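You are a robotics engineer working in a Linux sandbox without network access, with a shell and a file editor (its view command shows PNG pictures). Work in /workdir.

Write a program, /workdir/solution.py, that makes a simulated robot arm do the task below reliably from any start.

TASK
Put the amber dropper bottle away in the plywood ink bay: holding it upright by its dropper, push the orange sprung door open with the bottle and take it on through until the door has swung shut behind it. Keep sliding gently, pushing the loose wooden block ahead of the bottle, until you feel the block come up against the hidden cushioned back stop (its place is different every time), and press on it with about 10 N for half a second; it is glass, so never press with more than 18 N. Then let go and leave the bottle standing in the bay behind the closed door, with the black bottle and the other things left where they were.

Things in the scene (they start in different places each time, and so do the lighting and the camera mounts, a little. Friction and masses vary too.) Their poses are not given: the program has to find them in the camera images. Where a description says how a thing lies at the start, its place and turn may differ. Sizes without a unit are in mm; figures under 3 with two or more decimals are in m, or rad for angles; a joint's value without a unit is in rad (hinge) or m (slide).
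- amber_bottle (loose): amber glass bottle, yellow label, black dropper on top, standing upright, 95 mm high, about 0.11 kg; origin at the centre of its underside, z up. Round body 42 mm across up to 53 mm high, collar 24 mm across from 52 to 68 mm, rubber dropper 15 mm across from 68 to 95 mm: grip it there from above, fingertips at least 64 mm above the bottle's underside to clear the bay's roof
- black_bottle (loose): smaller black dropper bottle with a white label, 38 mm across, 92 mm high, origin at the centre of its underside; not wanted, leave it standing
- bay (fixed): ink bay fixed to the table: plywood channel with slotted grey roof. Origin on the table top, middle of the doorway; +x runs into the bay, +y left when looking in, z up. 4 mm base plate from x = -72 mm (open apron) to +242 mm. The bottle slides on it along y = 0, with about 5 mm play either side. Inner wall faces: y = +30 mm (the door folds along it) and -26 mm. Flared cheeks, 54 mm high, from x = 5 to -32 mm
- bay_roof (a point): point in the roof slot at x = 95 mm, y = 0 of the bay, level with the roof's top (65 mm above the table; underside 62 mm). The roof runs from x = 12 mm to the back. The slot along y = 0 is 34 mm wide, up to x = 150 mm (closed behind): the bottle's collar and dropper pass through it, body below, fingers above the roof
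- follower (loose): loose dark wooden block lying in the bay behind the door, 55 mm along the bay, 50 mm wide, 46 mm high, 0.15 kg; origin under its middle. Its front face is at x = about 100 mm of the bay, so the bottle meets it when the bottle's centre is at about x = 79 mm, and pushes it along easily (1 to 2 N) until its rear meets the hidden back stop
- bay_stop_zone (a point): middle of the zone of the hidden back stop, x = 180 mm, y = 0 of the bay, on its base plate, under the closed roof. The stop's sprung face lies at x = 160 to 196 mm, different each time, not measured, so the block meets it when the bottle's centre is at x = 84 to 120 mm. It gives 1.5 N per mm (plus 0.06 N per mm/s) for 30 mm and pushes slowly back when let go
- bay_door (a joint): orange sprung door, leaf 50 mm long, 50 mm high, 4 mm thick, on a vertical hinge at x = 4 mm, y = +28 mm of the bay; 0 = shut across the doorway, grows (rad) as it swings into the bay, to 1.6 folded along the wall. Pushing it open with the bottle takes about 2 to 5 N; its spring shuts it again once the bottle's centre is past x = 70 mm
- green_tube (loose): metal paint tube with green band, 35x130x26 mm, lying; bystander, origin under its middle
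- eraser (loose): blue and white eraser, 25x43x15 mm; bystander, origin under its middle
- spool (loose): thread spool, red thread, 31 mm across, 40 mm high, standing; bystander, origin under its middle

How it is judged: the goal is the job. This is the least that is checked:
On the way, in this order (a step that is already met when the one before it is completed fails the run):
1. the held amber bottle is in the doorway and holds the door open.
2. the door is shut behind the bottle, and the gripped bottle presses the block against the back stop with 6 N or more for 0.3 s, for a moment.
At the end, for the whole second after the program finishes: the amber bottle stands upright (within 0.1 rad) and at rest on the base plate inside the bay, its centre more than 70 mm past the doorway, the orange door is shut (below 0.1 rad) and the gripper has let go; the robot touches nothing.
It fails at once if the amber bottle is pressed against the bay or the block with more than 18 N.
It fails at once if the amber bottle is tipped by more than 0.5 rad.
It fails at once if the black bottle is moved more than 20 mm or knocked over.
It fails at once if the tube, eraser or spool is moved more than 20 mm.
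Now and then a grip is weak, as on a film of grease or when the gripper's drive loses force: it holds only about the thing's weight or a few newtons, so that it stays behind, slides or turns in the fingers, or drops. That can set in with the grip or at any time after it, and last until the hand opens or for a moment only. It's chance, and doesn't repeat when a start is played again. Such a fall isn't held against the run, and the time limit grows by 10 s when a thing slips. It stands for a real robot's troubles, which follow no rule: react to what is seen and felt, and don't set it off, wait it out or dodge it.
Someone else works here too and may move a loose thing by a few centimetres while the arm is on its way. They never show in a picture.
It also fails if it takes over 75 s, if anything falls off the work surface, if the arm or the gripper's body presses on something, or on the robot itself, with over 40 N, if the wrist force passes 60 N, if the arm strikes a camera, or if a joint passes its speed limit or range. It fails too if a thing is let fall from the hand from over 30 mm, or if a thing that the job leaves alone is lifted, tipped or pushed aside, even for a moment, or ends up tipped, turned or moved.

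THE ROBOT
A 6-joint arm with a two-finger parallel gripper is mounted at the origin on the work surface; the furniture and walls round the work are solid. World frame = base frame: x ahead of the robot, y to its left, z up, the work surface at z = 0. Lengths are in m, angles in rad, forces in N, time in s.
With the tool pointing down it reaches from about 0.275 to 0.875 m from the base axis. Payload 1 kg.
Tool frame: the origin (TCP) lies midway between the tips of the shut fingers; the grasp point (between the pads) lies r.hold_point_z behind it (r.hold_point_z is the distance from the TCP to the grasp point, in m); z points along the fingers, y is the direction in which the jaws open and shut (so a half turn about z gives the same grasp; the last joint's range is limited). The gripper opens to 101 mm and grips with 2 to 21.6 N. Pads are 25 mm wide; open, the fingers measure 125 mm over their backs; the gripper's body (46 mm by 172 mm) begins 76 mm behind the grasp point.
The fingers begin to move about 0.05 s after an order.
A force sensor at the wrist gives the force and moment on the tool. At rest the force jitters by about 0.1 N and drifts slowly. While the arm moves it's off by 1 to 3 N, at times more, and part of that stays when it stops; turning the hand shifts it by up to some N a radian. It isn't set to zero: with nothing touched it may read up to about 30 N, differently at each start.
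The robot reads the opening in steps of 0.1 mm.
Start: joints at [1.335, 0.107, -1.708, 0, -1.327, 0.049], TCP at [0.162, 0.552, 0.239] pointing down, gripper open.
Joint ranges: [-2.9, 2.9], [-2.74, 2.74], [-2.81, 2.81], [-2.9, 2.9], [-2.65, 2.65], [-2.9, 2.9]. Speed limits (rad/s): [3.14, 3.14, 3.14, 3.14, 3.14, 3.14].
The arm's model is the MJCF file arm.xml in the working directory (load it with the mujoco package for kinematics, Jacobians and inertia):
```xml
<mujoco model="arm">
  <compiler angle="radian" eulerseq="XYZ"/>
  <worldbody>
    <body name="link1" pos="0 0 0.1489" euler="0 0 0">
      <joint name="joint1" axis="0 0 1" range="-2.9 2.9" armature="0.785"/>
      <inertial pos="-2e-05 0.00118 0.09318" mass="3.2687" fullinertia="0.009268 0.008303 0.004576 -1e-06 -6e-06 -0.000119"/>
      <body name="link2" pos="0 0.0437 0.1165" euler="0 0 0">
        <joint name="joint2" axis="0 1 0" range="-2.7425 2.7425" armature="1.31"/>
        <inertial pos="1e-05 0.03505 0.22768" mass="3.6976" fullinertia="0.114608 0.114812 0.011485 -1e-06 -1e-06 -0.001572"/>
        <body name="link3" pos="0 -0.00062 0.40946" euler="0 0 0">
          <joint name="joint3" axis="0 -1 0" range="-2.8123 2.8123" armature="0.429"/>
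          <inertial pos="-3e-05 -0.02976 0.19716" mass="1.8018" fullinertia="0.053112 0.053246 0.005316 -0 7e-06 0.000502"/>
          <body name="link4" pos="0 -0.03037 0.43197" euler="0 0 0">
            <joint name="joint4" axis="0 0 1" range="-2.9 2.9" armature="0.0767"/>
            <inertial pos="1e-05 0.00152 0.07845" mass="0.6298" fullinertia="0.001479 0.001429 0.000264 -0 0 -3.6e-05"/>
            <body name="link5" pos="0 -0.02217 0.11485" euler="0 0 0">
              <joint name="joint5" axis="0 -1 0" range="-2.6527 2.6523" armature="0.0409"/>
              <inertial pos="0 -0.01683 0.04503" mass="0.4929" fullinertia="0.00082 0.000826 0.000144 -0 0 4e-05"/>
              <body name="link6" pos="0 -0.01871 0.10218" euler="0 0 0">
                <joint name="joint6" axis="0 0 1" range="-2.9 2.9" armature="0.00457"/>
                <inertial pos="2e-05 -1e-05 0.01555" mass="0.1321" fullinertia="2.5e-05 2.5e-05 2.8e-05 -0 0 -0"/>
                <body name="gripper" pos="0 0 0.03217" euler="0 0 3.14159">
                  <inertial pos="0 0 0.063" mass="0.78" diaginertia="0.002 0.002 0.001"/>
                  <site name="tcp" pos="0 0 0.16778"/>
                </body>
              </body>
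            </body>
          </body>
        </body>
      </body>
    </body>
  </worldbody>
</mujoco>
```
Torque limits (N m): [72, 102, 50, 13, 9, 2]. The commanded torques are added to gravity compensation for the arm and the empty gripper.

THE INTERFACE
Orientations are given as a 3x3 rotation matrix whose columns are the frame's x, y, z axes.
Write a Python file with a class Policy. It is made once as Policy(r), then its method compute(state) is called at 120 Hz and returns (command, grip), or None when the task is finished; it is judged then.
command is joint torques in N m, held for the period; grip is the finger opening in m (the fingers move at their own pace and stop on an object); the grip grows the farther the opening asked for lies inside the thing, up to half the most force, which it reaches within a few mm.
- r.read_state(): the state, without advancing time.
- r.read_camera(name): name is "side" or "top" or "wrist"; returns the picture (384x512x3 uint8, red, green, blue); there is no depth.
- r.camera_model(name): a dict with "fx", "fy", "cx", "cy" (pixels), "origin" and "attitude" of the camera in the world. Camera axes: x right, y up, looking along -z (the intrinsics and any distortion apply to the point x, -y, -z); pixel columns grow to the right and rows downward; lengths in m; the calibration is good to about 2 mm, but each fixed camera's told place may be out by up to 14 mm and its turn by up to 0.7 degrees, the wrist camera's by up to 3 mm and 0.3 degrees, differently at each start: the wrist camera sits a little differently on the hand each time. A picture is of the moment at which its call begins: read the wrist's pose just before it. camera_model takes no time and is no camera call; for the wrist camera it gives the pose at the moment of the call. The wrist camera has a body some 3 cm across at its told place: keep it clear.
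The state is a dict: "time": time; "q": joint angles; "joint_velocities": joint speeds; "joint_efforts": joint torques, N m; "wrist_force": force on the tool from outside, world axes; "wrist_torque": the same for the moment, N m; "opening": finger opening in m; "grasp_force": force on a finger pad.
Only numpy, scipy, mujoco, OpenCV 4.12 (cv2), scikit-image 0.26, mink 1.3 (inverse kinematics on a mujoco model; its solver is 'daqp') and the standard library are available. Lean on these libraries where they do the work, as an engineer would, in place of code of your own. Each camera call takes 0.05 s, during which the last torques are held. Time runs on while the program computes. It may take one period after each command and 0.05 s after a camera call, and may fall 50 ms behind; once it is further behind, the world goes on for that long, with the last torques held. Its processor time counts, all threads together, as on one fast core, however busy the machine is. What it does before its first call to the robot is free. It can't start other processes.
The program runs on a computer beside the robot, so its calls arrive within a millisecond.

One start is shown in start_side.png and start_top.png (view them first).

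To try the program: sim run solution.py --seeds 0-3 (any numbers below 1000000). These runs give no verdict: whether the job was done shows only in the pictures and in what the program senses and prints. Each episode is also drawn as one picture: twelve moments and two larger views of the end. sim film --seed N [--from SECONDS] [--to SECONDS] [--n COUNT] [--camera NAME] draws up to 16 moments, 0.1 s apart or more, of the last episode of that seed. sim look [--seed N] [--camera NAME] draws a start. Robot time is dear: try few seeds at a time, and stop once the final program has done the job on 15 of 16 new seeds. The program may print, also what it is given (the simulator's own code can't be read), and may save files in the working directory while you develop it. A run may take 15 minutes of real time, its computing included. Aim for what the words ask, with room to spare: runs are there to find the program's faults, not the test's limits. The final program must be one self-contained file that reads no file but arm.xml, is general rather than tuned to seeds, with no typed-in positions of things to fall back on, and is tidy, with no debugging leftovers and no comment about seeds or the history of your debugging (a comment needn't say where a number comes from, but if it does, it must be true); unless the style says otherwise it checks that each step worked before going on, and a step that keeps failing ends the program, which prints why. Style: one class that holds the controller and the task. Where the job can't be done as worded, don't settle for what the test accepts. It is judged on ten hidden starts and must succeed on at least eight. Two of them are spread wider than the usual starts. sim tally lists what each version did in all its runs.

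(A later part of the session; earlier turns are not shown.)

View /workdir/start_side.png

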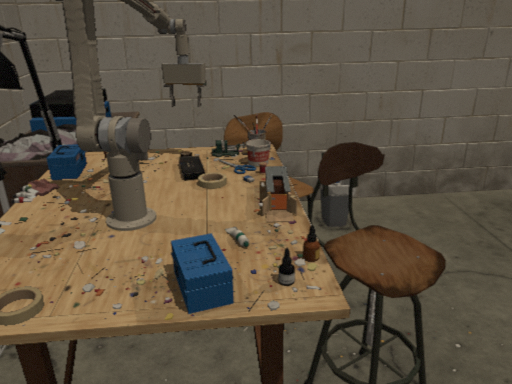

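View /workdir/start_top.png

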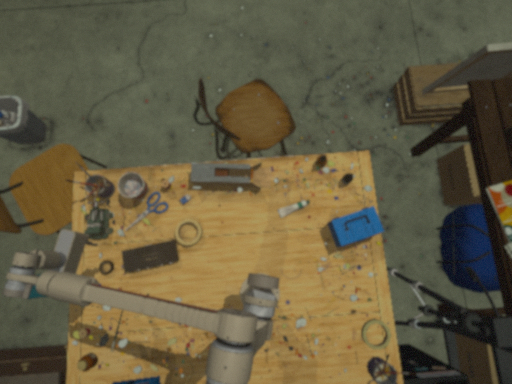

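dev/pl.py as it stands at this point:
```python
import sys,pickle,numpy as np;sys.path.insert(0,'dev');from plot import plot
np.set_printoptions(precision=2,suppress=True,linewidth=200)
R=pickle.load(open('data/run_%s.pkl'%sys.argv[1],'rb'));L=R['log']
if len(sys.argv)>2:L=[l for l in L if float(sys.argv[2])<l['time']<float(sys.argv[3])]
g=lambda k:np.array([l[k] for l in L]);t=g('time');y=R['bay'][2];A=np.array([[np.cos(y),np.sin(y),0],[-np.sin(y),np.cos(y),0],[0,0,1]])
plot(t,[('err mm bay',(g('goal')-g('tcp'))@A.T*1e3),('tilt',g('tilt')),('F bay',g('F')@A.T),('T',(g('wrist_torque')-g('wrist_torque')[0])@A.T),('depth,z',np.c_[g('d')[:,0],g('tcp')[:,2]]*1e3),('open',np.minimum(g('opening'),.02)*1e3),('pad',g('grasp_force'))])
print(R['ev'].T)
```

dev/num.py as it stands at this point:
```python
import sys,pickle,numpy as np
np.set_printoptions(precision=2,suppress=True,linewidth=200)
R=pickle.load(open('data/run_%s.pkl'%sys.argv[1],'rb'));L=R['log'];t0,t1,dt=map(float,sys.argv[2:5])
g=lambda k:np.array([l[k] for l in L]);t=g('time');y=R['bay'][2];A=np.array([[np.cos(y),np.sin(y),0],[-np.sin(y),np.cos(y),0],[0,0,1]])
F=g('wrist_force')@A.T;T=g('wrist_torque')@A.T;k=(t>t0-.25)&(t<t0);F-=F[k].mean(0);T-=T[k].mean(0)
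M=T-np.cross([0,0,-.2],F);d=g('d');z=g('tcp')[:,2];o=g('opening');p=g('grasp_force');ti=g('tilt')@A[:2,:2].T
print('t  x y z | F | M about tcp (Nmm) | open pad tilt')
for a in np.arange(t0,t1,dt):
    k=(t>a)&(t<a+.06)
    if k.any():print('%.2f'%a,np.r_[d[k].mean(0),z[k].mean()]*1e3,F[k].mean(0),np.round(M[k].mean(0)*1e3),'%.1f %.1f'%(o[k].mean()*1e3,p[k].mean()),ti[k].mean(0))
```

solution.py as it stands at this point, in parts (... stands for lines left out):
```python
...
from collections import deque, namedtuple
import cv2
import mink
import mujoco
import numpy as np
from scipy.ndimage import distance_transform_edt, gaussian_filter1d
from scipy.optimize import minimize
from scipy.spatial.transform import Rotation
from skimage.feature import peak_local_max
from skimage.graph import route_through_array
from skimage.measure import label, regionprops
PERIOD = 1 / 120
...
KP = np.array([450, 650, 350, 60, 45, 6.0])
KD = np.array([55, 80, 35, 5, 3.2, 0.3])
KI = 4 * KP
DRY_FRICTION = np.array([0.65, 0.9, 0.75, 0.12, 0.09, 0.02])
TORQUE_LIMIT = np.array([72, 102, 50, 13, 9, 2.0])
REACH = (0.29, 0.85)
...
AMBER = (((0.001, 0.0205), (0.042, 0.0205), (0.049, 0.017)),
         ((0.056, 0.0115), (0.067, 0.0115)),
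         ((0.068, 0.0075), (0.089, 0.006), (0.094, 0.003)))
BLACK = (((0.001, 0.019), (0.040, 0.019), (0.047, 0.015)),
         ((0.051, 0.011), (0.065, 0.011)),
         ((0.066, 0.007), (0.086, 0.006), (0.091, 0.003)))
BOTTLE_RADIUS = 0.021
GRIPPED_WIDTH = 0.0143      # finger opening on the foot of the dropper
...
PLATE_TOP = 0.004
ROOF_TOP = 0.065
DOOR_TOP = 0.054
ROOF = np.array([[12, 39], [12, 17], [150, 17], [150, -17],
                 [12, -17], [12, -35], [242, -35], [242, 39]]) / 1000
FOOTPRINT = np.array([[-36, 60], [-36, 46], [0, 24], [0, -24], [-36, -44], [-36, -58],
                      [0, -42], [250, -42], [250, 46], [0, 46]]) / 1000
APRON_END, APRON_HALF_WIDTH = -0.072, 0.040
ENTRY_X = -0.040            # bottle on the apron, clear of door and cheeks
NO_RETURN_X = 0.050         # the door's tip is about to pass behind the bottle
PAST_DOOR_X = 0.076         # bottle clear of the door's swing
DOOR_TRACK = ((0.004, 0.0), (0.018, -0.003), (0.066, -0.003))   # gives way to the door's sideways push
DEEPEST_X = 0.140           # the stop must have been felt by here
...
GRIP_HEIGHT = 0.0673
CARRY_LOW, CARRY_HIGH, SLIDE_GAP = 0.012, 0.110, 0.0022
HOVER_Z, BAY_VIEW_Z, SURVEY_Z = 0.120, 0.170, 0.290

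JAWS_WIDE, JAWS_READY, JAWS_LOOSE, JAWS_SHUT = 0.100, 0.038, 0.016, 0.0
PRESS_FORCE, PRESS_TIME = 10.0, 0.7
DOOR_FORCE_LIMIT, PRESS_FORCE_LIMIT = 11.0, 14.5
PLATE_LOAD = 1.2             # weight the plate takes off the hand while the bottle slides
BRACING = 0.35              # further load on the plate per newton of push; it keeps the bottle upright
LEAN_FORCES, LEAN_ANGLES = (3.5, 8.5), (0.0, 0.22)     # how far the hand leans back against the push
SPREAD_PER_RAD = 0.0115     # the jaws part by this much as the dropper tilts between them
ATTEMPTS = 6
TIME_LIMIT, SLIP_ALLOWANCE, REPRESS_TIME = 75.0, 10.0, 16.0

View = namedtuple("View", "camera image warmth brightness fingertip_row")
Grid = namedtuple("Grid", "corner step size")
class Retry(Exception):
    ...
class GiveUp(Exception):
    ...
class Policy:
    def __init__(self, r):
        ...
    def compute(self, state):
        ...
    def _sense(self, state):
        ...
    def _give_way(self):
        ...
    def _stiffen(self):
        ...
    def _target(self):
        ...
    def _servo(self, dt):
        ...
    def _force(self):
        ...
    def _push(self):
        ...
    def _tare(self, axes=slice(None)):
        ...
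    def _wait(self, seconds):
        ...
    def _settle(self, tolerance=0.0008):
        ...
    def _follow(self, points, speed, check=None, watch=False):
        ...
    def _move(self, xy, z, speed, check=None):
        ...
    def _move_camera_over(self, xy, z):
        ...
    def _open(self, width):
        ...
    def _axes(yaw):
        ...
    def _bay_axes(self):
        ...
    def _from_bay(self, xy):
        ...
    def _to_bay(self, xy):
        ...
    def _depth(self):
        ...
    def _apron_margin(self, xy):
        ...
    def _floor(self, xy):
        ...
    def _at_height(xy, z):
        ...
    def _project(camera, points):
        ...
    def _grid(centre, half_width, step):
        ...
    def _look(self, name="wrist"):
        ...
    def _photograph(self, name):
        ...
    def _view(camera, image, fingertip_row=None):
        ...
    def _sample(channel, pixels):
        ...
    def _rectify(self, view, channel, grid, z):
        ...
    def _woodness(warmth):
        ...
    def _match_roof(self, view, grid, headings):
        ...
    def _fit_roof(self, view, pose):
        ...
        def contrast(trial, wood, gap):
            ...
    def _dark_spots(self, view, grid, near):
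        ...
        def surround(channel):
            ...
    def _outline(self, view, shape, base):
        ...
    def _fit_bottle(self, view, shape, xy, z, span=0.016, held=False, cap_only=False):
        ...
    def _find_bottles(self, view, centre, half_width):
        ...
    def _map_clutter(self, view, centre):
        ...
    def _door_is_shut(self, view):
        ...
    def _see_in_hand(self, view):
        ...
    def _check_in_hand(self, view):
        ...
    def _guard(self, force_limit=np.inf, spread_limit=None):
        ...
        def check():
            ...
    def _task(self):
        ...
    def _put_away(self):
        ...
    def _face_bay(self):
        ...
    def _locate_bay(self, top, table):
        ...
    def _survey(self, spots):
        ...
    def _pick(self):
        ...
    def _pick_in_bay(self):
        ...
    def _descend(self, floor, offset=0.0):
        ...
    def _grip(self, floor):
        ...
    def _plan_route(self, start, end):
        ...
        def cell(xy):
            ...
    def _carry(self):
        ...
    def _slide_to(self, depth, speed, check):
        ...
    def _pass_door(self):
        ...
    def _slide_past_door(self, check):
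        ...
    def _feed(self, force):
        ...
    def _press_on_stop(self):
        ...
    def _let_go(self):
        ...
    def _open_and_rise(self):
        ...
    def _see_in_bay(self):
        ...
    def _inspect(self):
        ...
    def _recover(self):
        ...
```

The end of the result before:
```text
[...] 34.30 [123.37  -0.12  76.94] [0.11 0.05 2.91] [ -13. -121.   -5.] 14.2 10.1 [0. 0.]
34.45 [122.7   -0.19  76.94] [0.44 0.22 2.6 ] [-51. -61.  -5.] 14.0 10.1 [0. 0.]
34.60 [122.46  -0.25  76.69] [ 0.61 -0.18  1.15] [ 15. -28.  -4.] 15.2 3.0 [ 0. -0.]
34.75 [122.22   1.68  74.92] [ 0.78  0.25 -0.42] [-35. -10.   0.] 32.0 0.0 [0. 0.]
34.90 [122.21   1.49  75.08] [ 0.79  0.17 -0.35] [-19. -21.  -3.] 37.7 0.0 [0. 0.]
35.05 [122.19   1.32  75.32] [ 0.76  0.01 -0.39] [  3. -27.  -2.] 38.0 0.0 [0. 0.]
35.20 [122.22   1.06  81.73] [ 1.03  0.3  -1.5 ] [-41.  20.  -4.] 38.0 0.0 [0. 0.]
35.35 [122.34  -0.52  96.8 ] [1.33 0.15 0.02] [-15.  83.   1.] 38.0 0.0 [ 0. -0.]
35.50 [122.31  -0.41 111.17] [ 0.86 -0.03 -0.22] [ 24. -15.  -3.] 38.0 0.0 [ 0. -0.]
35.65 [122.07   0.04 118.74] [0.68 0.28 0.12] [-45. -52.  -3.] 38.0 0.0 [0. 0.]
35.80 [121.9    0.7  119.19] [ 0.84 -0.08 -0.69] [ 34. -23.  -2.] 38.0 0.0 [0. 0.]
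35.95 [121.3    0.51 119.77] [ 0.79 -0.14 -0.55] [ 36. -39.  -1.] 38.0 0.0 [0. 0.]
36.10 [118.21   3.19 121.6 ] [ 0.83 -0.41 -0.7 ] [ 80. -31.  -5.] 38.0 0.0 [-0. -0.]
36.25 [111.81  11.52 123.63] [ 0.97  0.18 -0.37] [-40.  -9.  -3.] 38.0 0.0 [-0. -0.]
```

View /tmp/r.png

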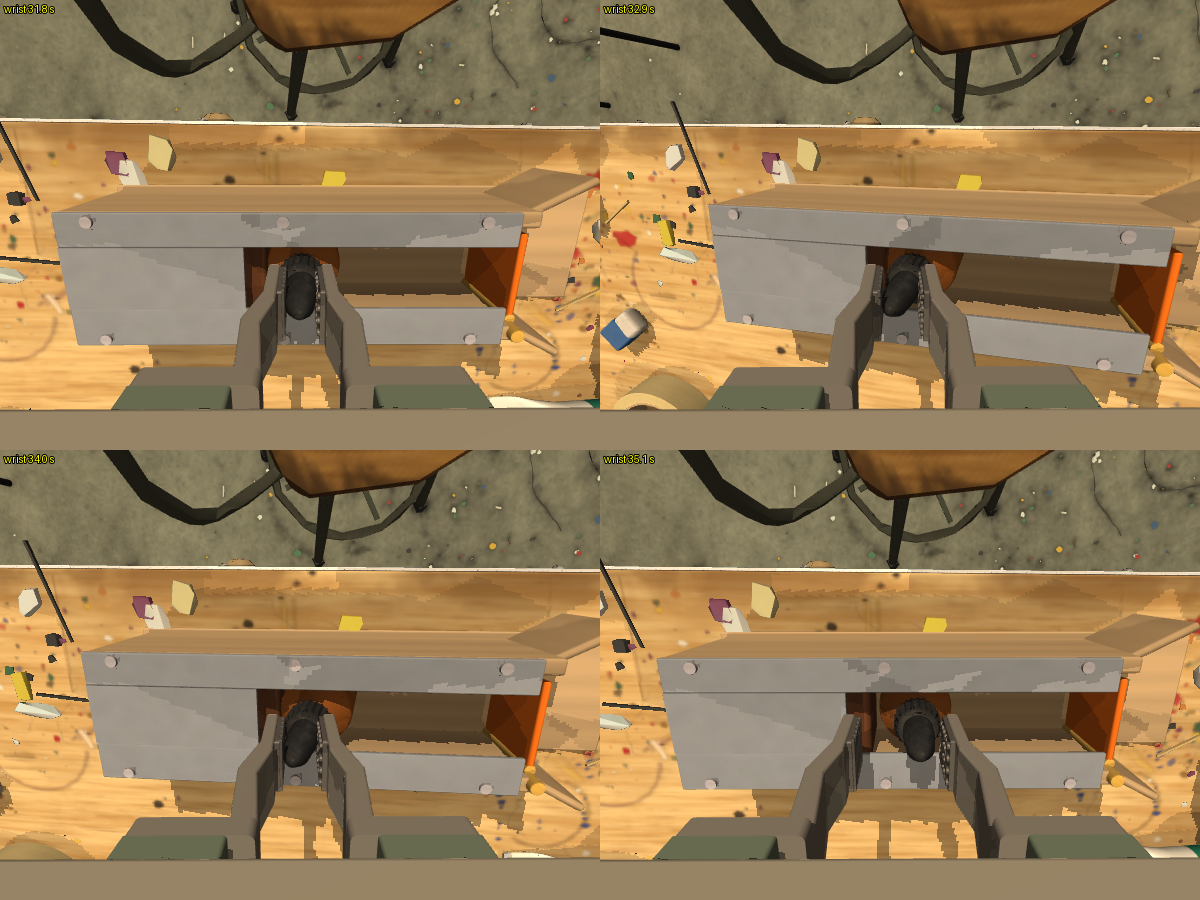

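```bash
cd /workdir; sed -i 's/(3.5, 8.5), (0.0, 0.22)/(3.5, 9.0), (0.0, 0.26)/' solution.py
mk(){ cat solution.py dev/wrap.txt > dev/logged.py; cat >> dev/logged.py <<E

_B2=Policy
class Policy(_B2):
    fault=0
    def compute(s,st):
        out=super().compute(st)
        if out is None: return None
        if s.fault==0 and s.jaws==0 and s.held_opening and ($1): s.fault=1;print('fault on',s.time,s._depth())
        if s.fault==1:
            if s.jaws>0: s.fault=2
            else: return out[0],st['opening']-$2
        return out
E
sim run dev/logged.py --seeds $3; }
mk "s._depth()>.008" .0004 11; mk "s.inside and s._push()>8" .0004 8;  mk "s._depth()>-.085 and s.tcp[2]>.076" .0001 3
```

```text
seed 11: ran (66.27 s, 0.34 s of it while the program computed)
  peaks (forces smoothed over 0.04 s; joint_speed as a share of its limit): {'wrist_N': 10.56, 'joint_speed': 0.31}
  printed:
    fault on 22.3667 0.00807997870724448
    At 22.5 s the bottle is tilting between the pads.
    At 38.3 s the bottle is tilting between the pads.
    Pressed with 10.3 N, 107 mm into the bay.
    final [89.6 -2.1] 0.59
    Done: the bottle stands in the bay behind the closed door.
    log 5125 bay [ 0.457 -0.075  1.48 ] in_hand [-0.7 -0.7] held 0.014157
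    door F 6.9 Fz 3.6 open 13.8..16.8; press F 11.6 Fz 5.2 open 14.2..17.9; inhand dev 1.1 score 0.71
seed 11 drawn, picture: /workdir/pics/film_23_11.png
1 run
seed 8: ran (40.44 s, 0.19 s of it while the program computed)
  peaks (forces smoothed over 0.04 s; joint_speed as a share of its limit): {'wrist_N': 11.17, 'joint_speed': 0.28}; upsets: ['amber_bottle was moved 16 mm at 10.5 s']
  printed:
    fault on 32.7 0.11169001710752866
    Pressed with 10.3 N, 114 mm into the bay.
    final [100.8  -2.8] 0.79
    Done: the bottle stands in the bay behind the closed door.
    log 158 bay [0.445 0.044 1.705] in_hand [-0.5  0.8] held 0.013915
    door F 6.9 Fz 1.7 open 13.9..14.4; press F 11.6 Fz 5.1 open 13.9..17.5; inhand dev 0.7 score 0.61
seed 8 drawn, picture: /workdir/pics/film_24_8.png
1 run
seed 3: ran (64.93 s, 0.35 s of it while the program computed)
  peaks (forces smoothed over 0.04 s; joint_speed as a share of its limit): {'wrist_N': 10.85, 'joint_speed': 0.35}; upsets: ['amber_bottle was moved 25 mm at 10.3 s']
  printed:
    At 17.0 s the grip has gone weak.
    fault on 28.5083 -0.0845476206782616
    At 34.2 s the grip has gone weak.
    Pressed with 10.1 N, 109 mm into the bay.
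    final [90.  -0.6] 0.7
    Done: the bottle stands in the bay behind the closed door.
    log 3105 bay [ 0.433 -0.142  1.646] in_hand [-0.6  0.1] held 0.013915
    door F 6.7 Fz 2.2 open 13.9..16.0; press F 11.5 Fz 7.3 open 13.9..18.6; inhand dev 0.8 score 0.58
seed 3 drawn, picture: /workdir/pics/film_25_3.png
1 run
```

```bash
cd /workdir; python dev/pl.py 3105 14 64 >/dev/null; cp /tmp/p.png /tmp/p2.png; python dev/pl.py 5125 19 66 >/dev/null; python dev/num.py 5125 36.2 39.4 .15
```

View /tmp/p.png

View /tmp/p2.png

```text
t  x y z | F | M about tcp (Nmm) | open pad tilt
36.20 [-33.84   0.78  72.55] [ 0.05 -0.01  0.05] [0. 8. 5.] 14.2 10.9 [-0.  0.]
36.35 [-30.41   0.4   72.93] [ 0.36 -0.07 -0.18] [12. 73.  2.] 14.2 10.9 [-0.  0.]
36.50 [-27.03   0.09  73.3 ] [ 0.32 -0.09 -0.09] [15. 62.  3.] 14.2 10.9 [-0.  0.]
36.65 [-23.7   -0.04  73.49] [-0.07 -0.03  0.01] [  6. -19.   1.] 14.2 10.9 [-0.  0.]
36.80 [-20.39  -0.04  73.54] [-0.46 -0.09 -0.31] [ 19. -99.   0.] 14.2 10.9 [-0. -0.]
36.95 [-17.3   -0.04  73.56] [-0.07  0.25 -0.39] [-49.  44.  -2.] 14.2 10.9 [-0. -0.]
37.10 [-15.15  -0.2   73.86] [-1.57  0.19  0.3 ] [-13.  72. -11.] 14.2 11.2 [-0. -0.]
37.25 [-12.31  -0.29  73.94] [-1.79  0.22  0.52] [-32. 131. -10.] 14.3 11.2 [-0. -0.]
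37.40 [-9.45 -1.07 74.19] [-2.79 -0.36  0.78] [ 18. 162.  12.] 14.4 11.3 [-0. -0.]
37.55 [-6.32 -1.75 74.47] [-3.56 -0.54  0.94] [-10. 152.  12.] 14.5 11.2 [-0.01 -0.  ]
37.70 [-2.84 -1.7  74.29] [-3.9  -0.63  0.76] [-35. 125.  12.] 14.6 11.0 [-0.01 -0.  ]
37.85 [ 0.76 -2.11 74.74] [-4.1  -0.67  2.04] [-20. 187. -19.] 14.9 11.0 [-0.01 -0.01]
38.00 [ 4.26 -2.24 75.23] [-4.58 -0.47  2.65] [-81. 203. -19.] 15.4 11.2 [-0.   -0.01]
38.15 [ 7.8  -1.78 75.59] [-4.92 -0.73  3.01] [-40. 187. -17.] 16.0 11.4 [-0. -0.]
38.30 [11.81 -2.19 76.12] [-3.82 -1.22  3.01] [ 25. 295. -11.] 16.7 11.2 [-0. -0.]
38.45 [11.81 -2.23 76.21] [-3.23 -1.28  3.1 ] [-32. 230. -10.] 16.7 11.0 [ 0. -0.]
38.60 [ 7.37 -1.66 76.86] [-2.98 -1.64  3.37] [ 90. 193. -16.] 15.8 10.8 [ 0. -0.]
38.75 [ 1.52 -0.78 77.28] [-2.42 -1.04  2.91] [  6. 185. -22.] 14.8 10.7 [0. 0.]
38.90 [-4.19  1.06 76.82] [-1.72 -0.84  1.9 ] [ 42. 175. -21.] 14.2 10.7 [0.01 0.01]
39.05 [-9.79  1.73 76.71] [-1.88 -0.65  1.17] [ 51.   2. -28.] 14.0 10.8 [0.01 0.01]
39.20 [-15.51   2.03  76.84] [-0.25 -0.41  0.57] [ 53. 117.  -4.] 14.0 10.7 [0.01 0.01]
39.35 [-21.03   2.01  76.85] [0.55 0.09 0.11] [ -6. 101.   2.] 13.8 10.8 [0.01 0.01]
```

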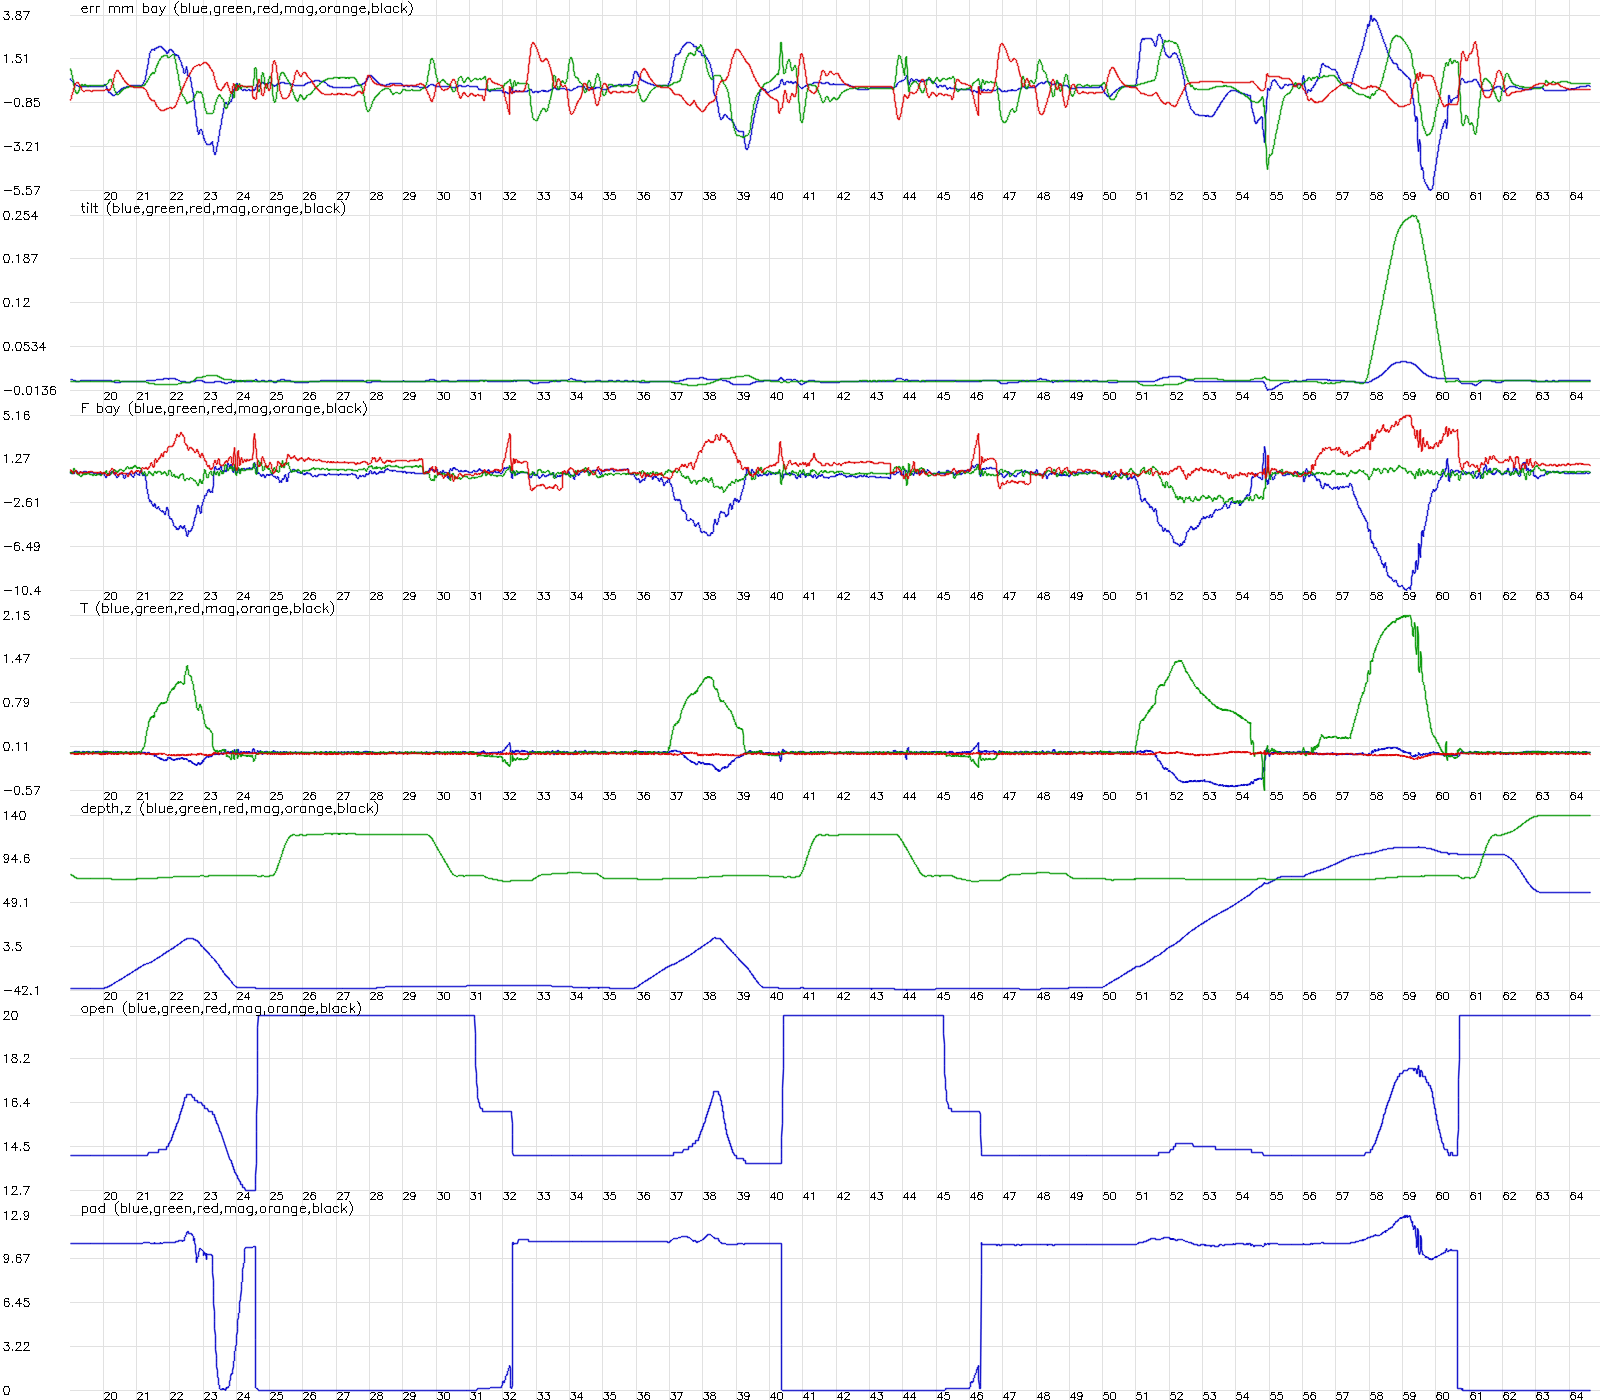

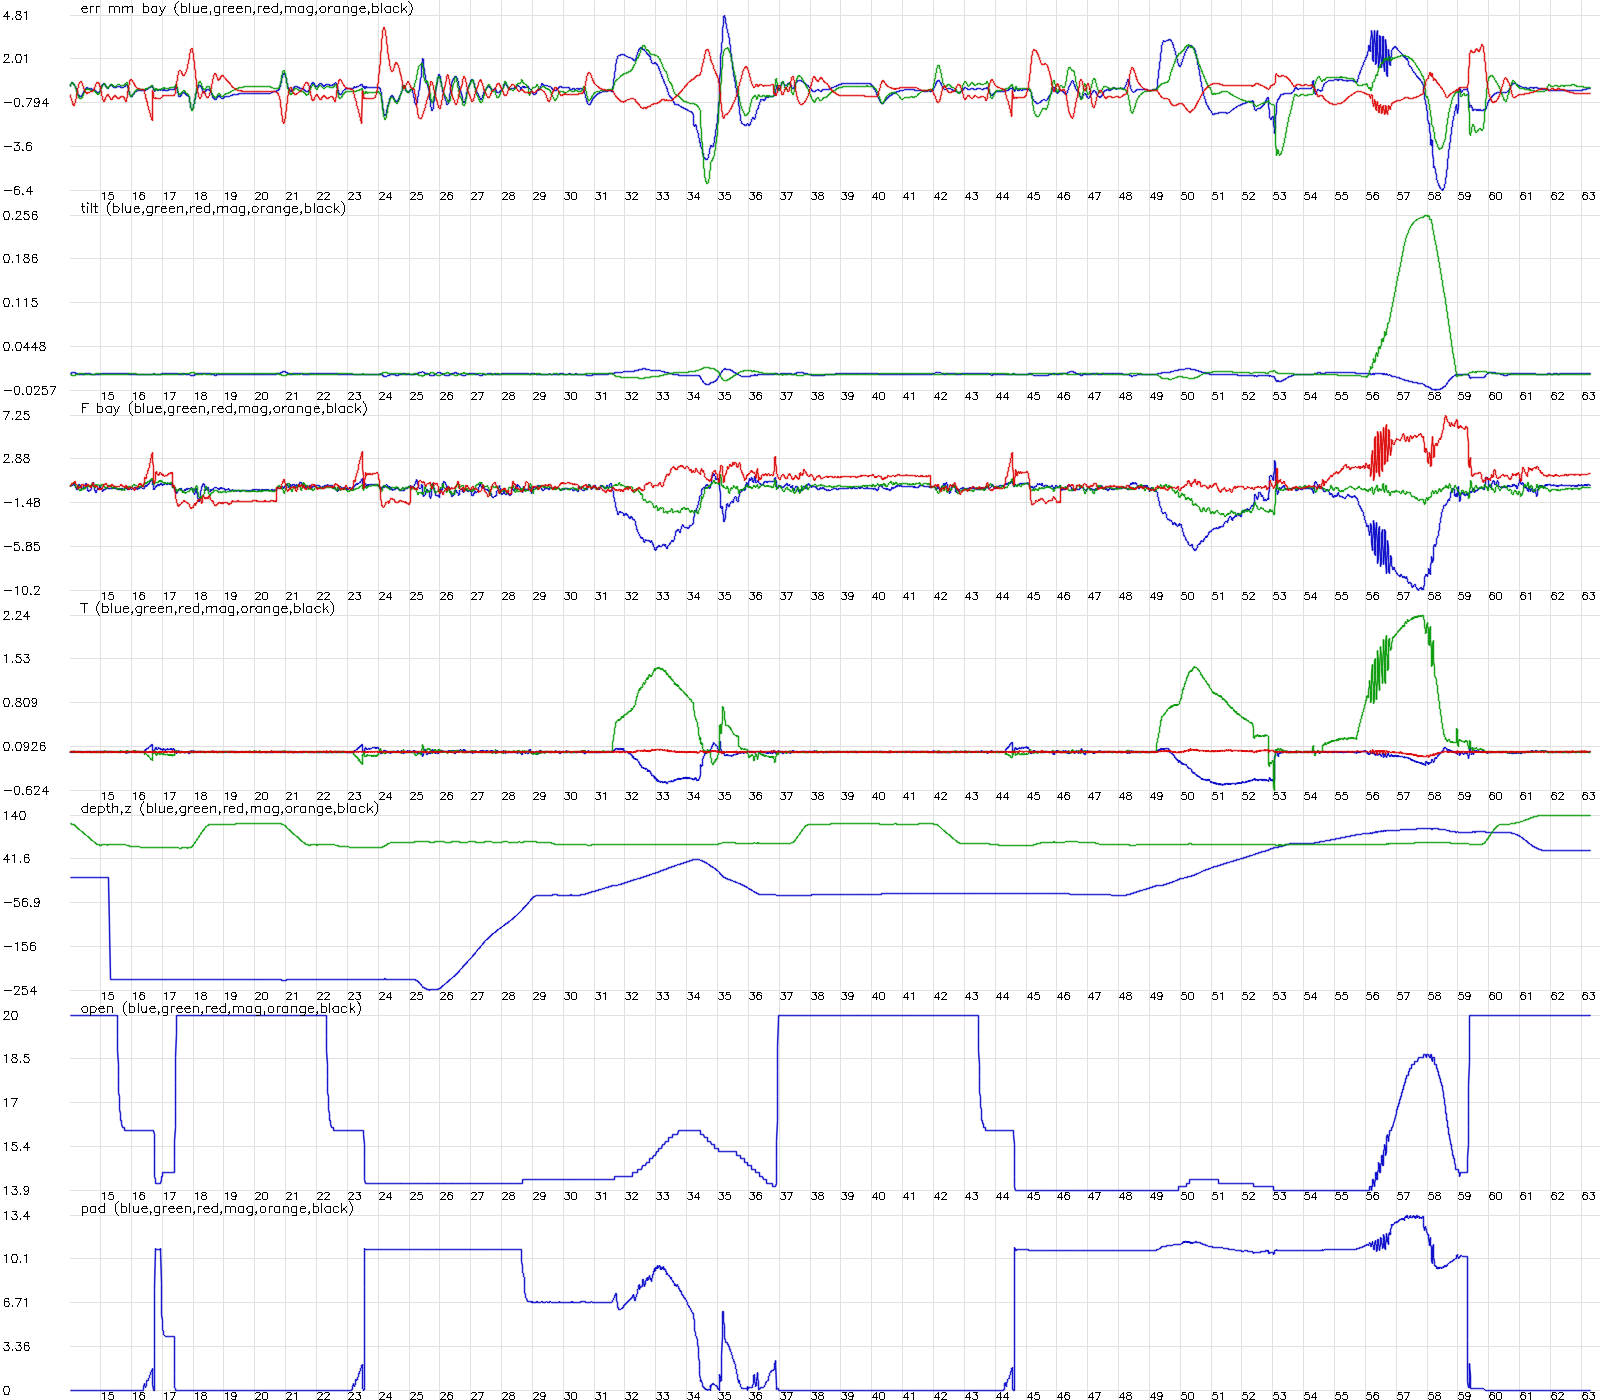

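```bash
cd /workdir; python - <<'E'
import pickle,numpy as np
R=pickle.load(open('data/run_5125.pkl','rb'));L=R['log']
g=lambda k:np.array([l[k] for l in L]);t=g('time');j=g('jaws')
for i in np.where((j[1:]==0)&(j[:-1]>0))[0]:
    print('grip',t[i],g('tcp')[i],g('F')[i].round(1));print(g('grasp_force')[i:i+130:5].round(2));print((g('opening')[i:i+130:10]*1e3).round(1))
k=(t>14)&(t<22.4);print(np.c_[t[k],g('grasp_force')[k],g('opening')[k]*1e3][::24].round(2).T)
print(R['ev'].round(2))
E
python dev/num.py 5125 20.5 22.6 .15;python dev/num.py 5125 50.3 52.6 .15
```

```text
grip 14.6 [ 0.44890016 -0.28828749  0.06719138] [-0.5  0.4  3.4]
[ 1.69  0.11  0.17 10.74 10.75 10.75 10.75 11.01 11.   11.01 11.01 11.
 11.   10.97 10.91 10.87 10.86 10.85 10.85 10.85 10.85 10.85 10.85 10.85
 10.85 10.85]
[16.  15.  14.2 14.2 14.2 14.2 14.2 14.2 14.2 14.2 14.2 14.2 14.2]
grip 32.2 [ 0.46590263 -0.11354913  0.07126723] [-0.6  0.5  3.4]
[ 1.75  0.18  0.69 10.74 10.78 10.77 10.77 11.11 11.11 11.11 11.11 11.11
 11.11 11.08 10.96 10.92 10.91 10.92 10.92 10.92 10.92 10.92 10.92 10.92
 10.92 10.92]
[16.  15.  14.2 14.2 14.2 14.2 14.2 14.2 14.2 14.2 14.2 14.2 14.2]
grip 46.2583 [ 0.46202703 -0.11600847  0.07128493] [-0.6  0.8  3.4]
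[ 1.74  0.17  0.59 10.69 10.71 10.7  10.7  10.7  10.7  10.7  10.7  10.7
 10.7  10.68 10.67 10.68 10.68 10.68 10.68 10.68 10.68 10.68 10.68 10.68
 10.68 10.68]
[16.  15.  14.2 14.2 14.2 14.2 14.2 14.2 14.2 14.2 14.2 14.2 14.2]
[[14.01 14.21 14.41 14.61 14.81 15.01 15.21 15.41 15.61 15.81 16.06 16.26
  16.51 16.71 16.96 17.21 17.46 17.71 17.96 18.21 18.46 18.71 18.91 19.11
  19.31 19.51 19.76 19.96 20.16 20.36 20.56 20.76 20.96 21.16 21.36 21.56
  21.76 21.96 22.16 22.36]
 [ 0.07  0.11  0.57  1.74 10.75 11.01 10.87 10.85 10.85 10.85 10.85 10.85
  10.84 10.82 10.81 10.81 10.81 10.81 10.81 10.81 10.81 10.81 10.81 10.81
  10.81 10.81 10.81 10.81 10.81 10.81 10.81 10.81 10.81 10.81 10.87 10.82
  10.83 10.87 10.89 10.98]
 [15.97 15.97 15.97 15.97 14.16 14.16 14.16 14.16 14.16 14.16 14.16 14.16
  14.16 14.16 14.16 14.16 14.16 14.16 14.16 14.16 14.16 14.16 14.16 14.16
  14.16 14.16 14.16 14.16 14.16 14.16 14.16 14.16 14.16 14.16 14.28 14.28
  14.4  14.52 15.25 16.09]]
[[15.88 -0.2  -1.5   0.85]
 [16.45  0.5  -0.2   0.86]
 [16.72  0.2   0.    0.71]
 [16.98  0.4  -0.2   0.77]
 [17.25  0.   -0.2   0.78]
 [17.52  0.2  -0.2   0.8 ]
 [17.78  0.    0.    0.78]
 [18.05  0.   -0.2   0.81]
 [18.32  0.2  -0.2   0.77]
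 [18.58  0.5   0.    0.78]
 [19.67  0.5  -0.2   0.8 ]
 [33.48  0.   -1.1   0.78]
 [34.05  0.9  -0.2   0.79]
 [34.32  0.7  -0.2   0.79]
 [35.48  0.7  -0.2   0.77]
 [47.54  0.   -0.7   0.78]
 [48.11  0.8  -0.2   0.78]
 [48.38  0.6   0.    0.77]
 [49.54  0.7  -0.2   0.77]]
t  x y z | F | M about tcp (Nmm) | open pad tilt
20.50 [-30.8    0.26  72.86] [ 0.06  0.15 -0.03] [-36.  15.   1.] 14.2 10.8 [0. 0.]
20.65 [-27.65   0.07  73.26] [ 0.02  0.24 -0.09] [-52.   7.   1.] 14.2 10.8 [-0.  0.]
20.80 [-24.5   -0.01  73.46] [-0.03  0.23  0.14] [-52.  -3.  -1.] 14.2 10.8 [-0.  0.]
20.95 [-21.2   -0.03  73.53] [0.11 0.37 0.17] [-80.  24.  -1.] 14.2 10.8 [-0.  0.]
21.10 [-17.9   -0.03  73.55] [0.24 0.09 0.19] [-24.  52.   3.] 14.2 10.8 [-0. -0.]
21.25 [-15.09  -0.17  73.67] [-0.7  -0.42  0.43] [72. 76. -1.] 14.2 10.8 [-0. -0.]
21.40 [-13.15  -0.63  74.18] [-2.45 -0.25  0.86] [28. 40. -1.] 14.3 10.8 [-0. -0.]
21.55 [-10.03  -0.93  74.4 ] [-2.98 -0.14  1.06] [-27.  42.  -0.] 14.3 10.8 [-0. -0.]
21.70 [-6.82 -1.52 74.8 ] [-3.26 -0.19  1.58] [-64. 108.   3.] 14.4 10.8 [-0.01 -0.  ]
21.85 [-3.27 -1.67 74.99] [-3.15 -0.25  1.83] [-68. 146.  -6.] 14.4 10.8 [-0.01 -0.  ]
22.00 [-0.06 -1.64 75.36] [-3.95 -0.19  2.35] [-58. 160. -19.] 14.8 10.9 [-0.01 -0.  ]
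22.15 [ 3.5  -1.59 75.84] [-4.73 -0.53  3.21] [ -4.  99. -23.] 15.3 10.9 [-0. -0.]
22.30 [ 7.08 -0.86 76.13] [-4.61 -0.32  3.51] [-27. 171. -27.] 15.9 11.0 [-0. -0.]
22.45 [10.78 -0.9  76.42] [-5.16 -0.74  2.54] [ 44. 215. -22.] 16.6 11.4 [-0.  0.]
22.60 [11.52 -0.96 76.41] [-4.93 -0.66  2.23] [ -7. 199. -13.] 16.7 11.5 [-0.  0.]
t  x y z | F | M about tcp (Nmm) | open pad tilt
50.30 [-32.31   0.68  72.52] [-0.26  0.19  0.26] [-38. -56.   4.] 14.2 10.7 [0. 0.]
50.45 [-29.31   0.23  73.01] [-0.08  0.   -0.07] [ -2. -15.   1.] 14.2 10.7 [0. 0.]
50.60 [-26.13   0.01  73.36] [0.   0.24 0.05] [-46.   0.  -1.] 14.2 10.7 [-0.  0.]
50.75 [-22.85  -0.04  73.5 ] [-0.29  0.52  0.06] [-104.  -56.    0.] 14.2 10.7 [-0. -0.]
50.90 [-19.54  -0.06  73.53] [-0.16  0.41  0.03] [-87. -33.   1.] 14.2 10.7 [-0. -0.]
51.05 [-17.41  -0.13  73.71] [-1.34  0.18 -0.05] [-27.  55.   1.] 14.2 10.8 [-0. -0.]
51.20 [-15.49  -0.19  73.87] [-2.16  0.72  0.27] [-135.   84.   -6.] 14.2 10.9 [-0.01 -0.  ]
51.35 [-12.21  -0.27  73.97] [-2.68  0.27  0.45] [-32.  99.  -5.] 14.2 11.1 [-0.01 -0.  ]
51.50 [-8.69 -0.34 73.9 ] [-3.15  0.85  0.13] [-180.  101.   -7.] 14.2 11.2 [-0.01 -0.  ]
51.65 [-5.79 -1.33 74.03] [-4.41  0.04  0.09] [-137.  133.   20.] 14.2 11.1 [-0.01 -0.  ]
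51.80 [-1.9  -2.33 74.38] [-4.9  -0.86  0.05] [-69.  68.   9.] 14.3 11.2 [-0.01 -0.01]
51.95 [ 1.99 -2.48 74.35] [-5.03 -0.96  0.1 ] [-90. 177.   8.] 14.3 11.2 [-0.   -0.01]
52.10 [ 5.02 -2.99 74.54] [-5.95 -1.37  0.47] [-70. 161.  15.] 14.5 11.1 [-0.   -0.01]
52.25 [ 8.56 -3.37 74.21] [-6.28 -1.88  0.75] [-57. 165.  18.] 14.6 11.1 [-0.   -0.01]
52.40 [12.79 -3.11 73.67] [-5.89 -2.24  0.09] [-15. 176.   7.] 14.6 11.0 [-0. -0.]
52.55 [17.32 -2.95 73.33] [-4.82 -1.84  0.02] [-82. 241.  -7.] 14.6 10.9 [ 0. -0.]
```

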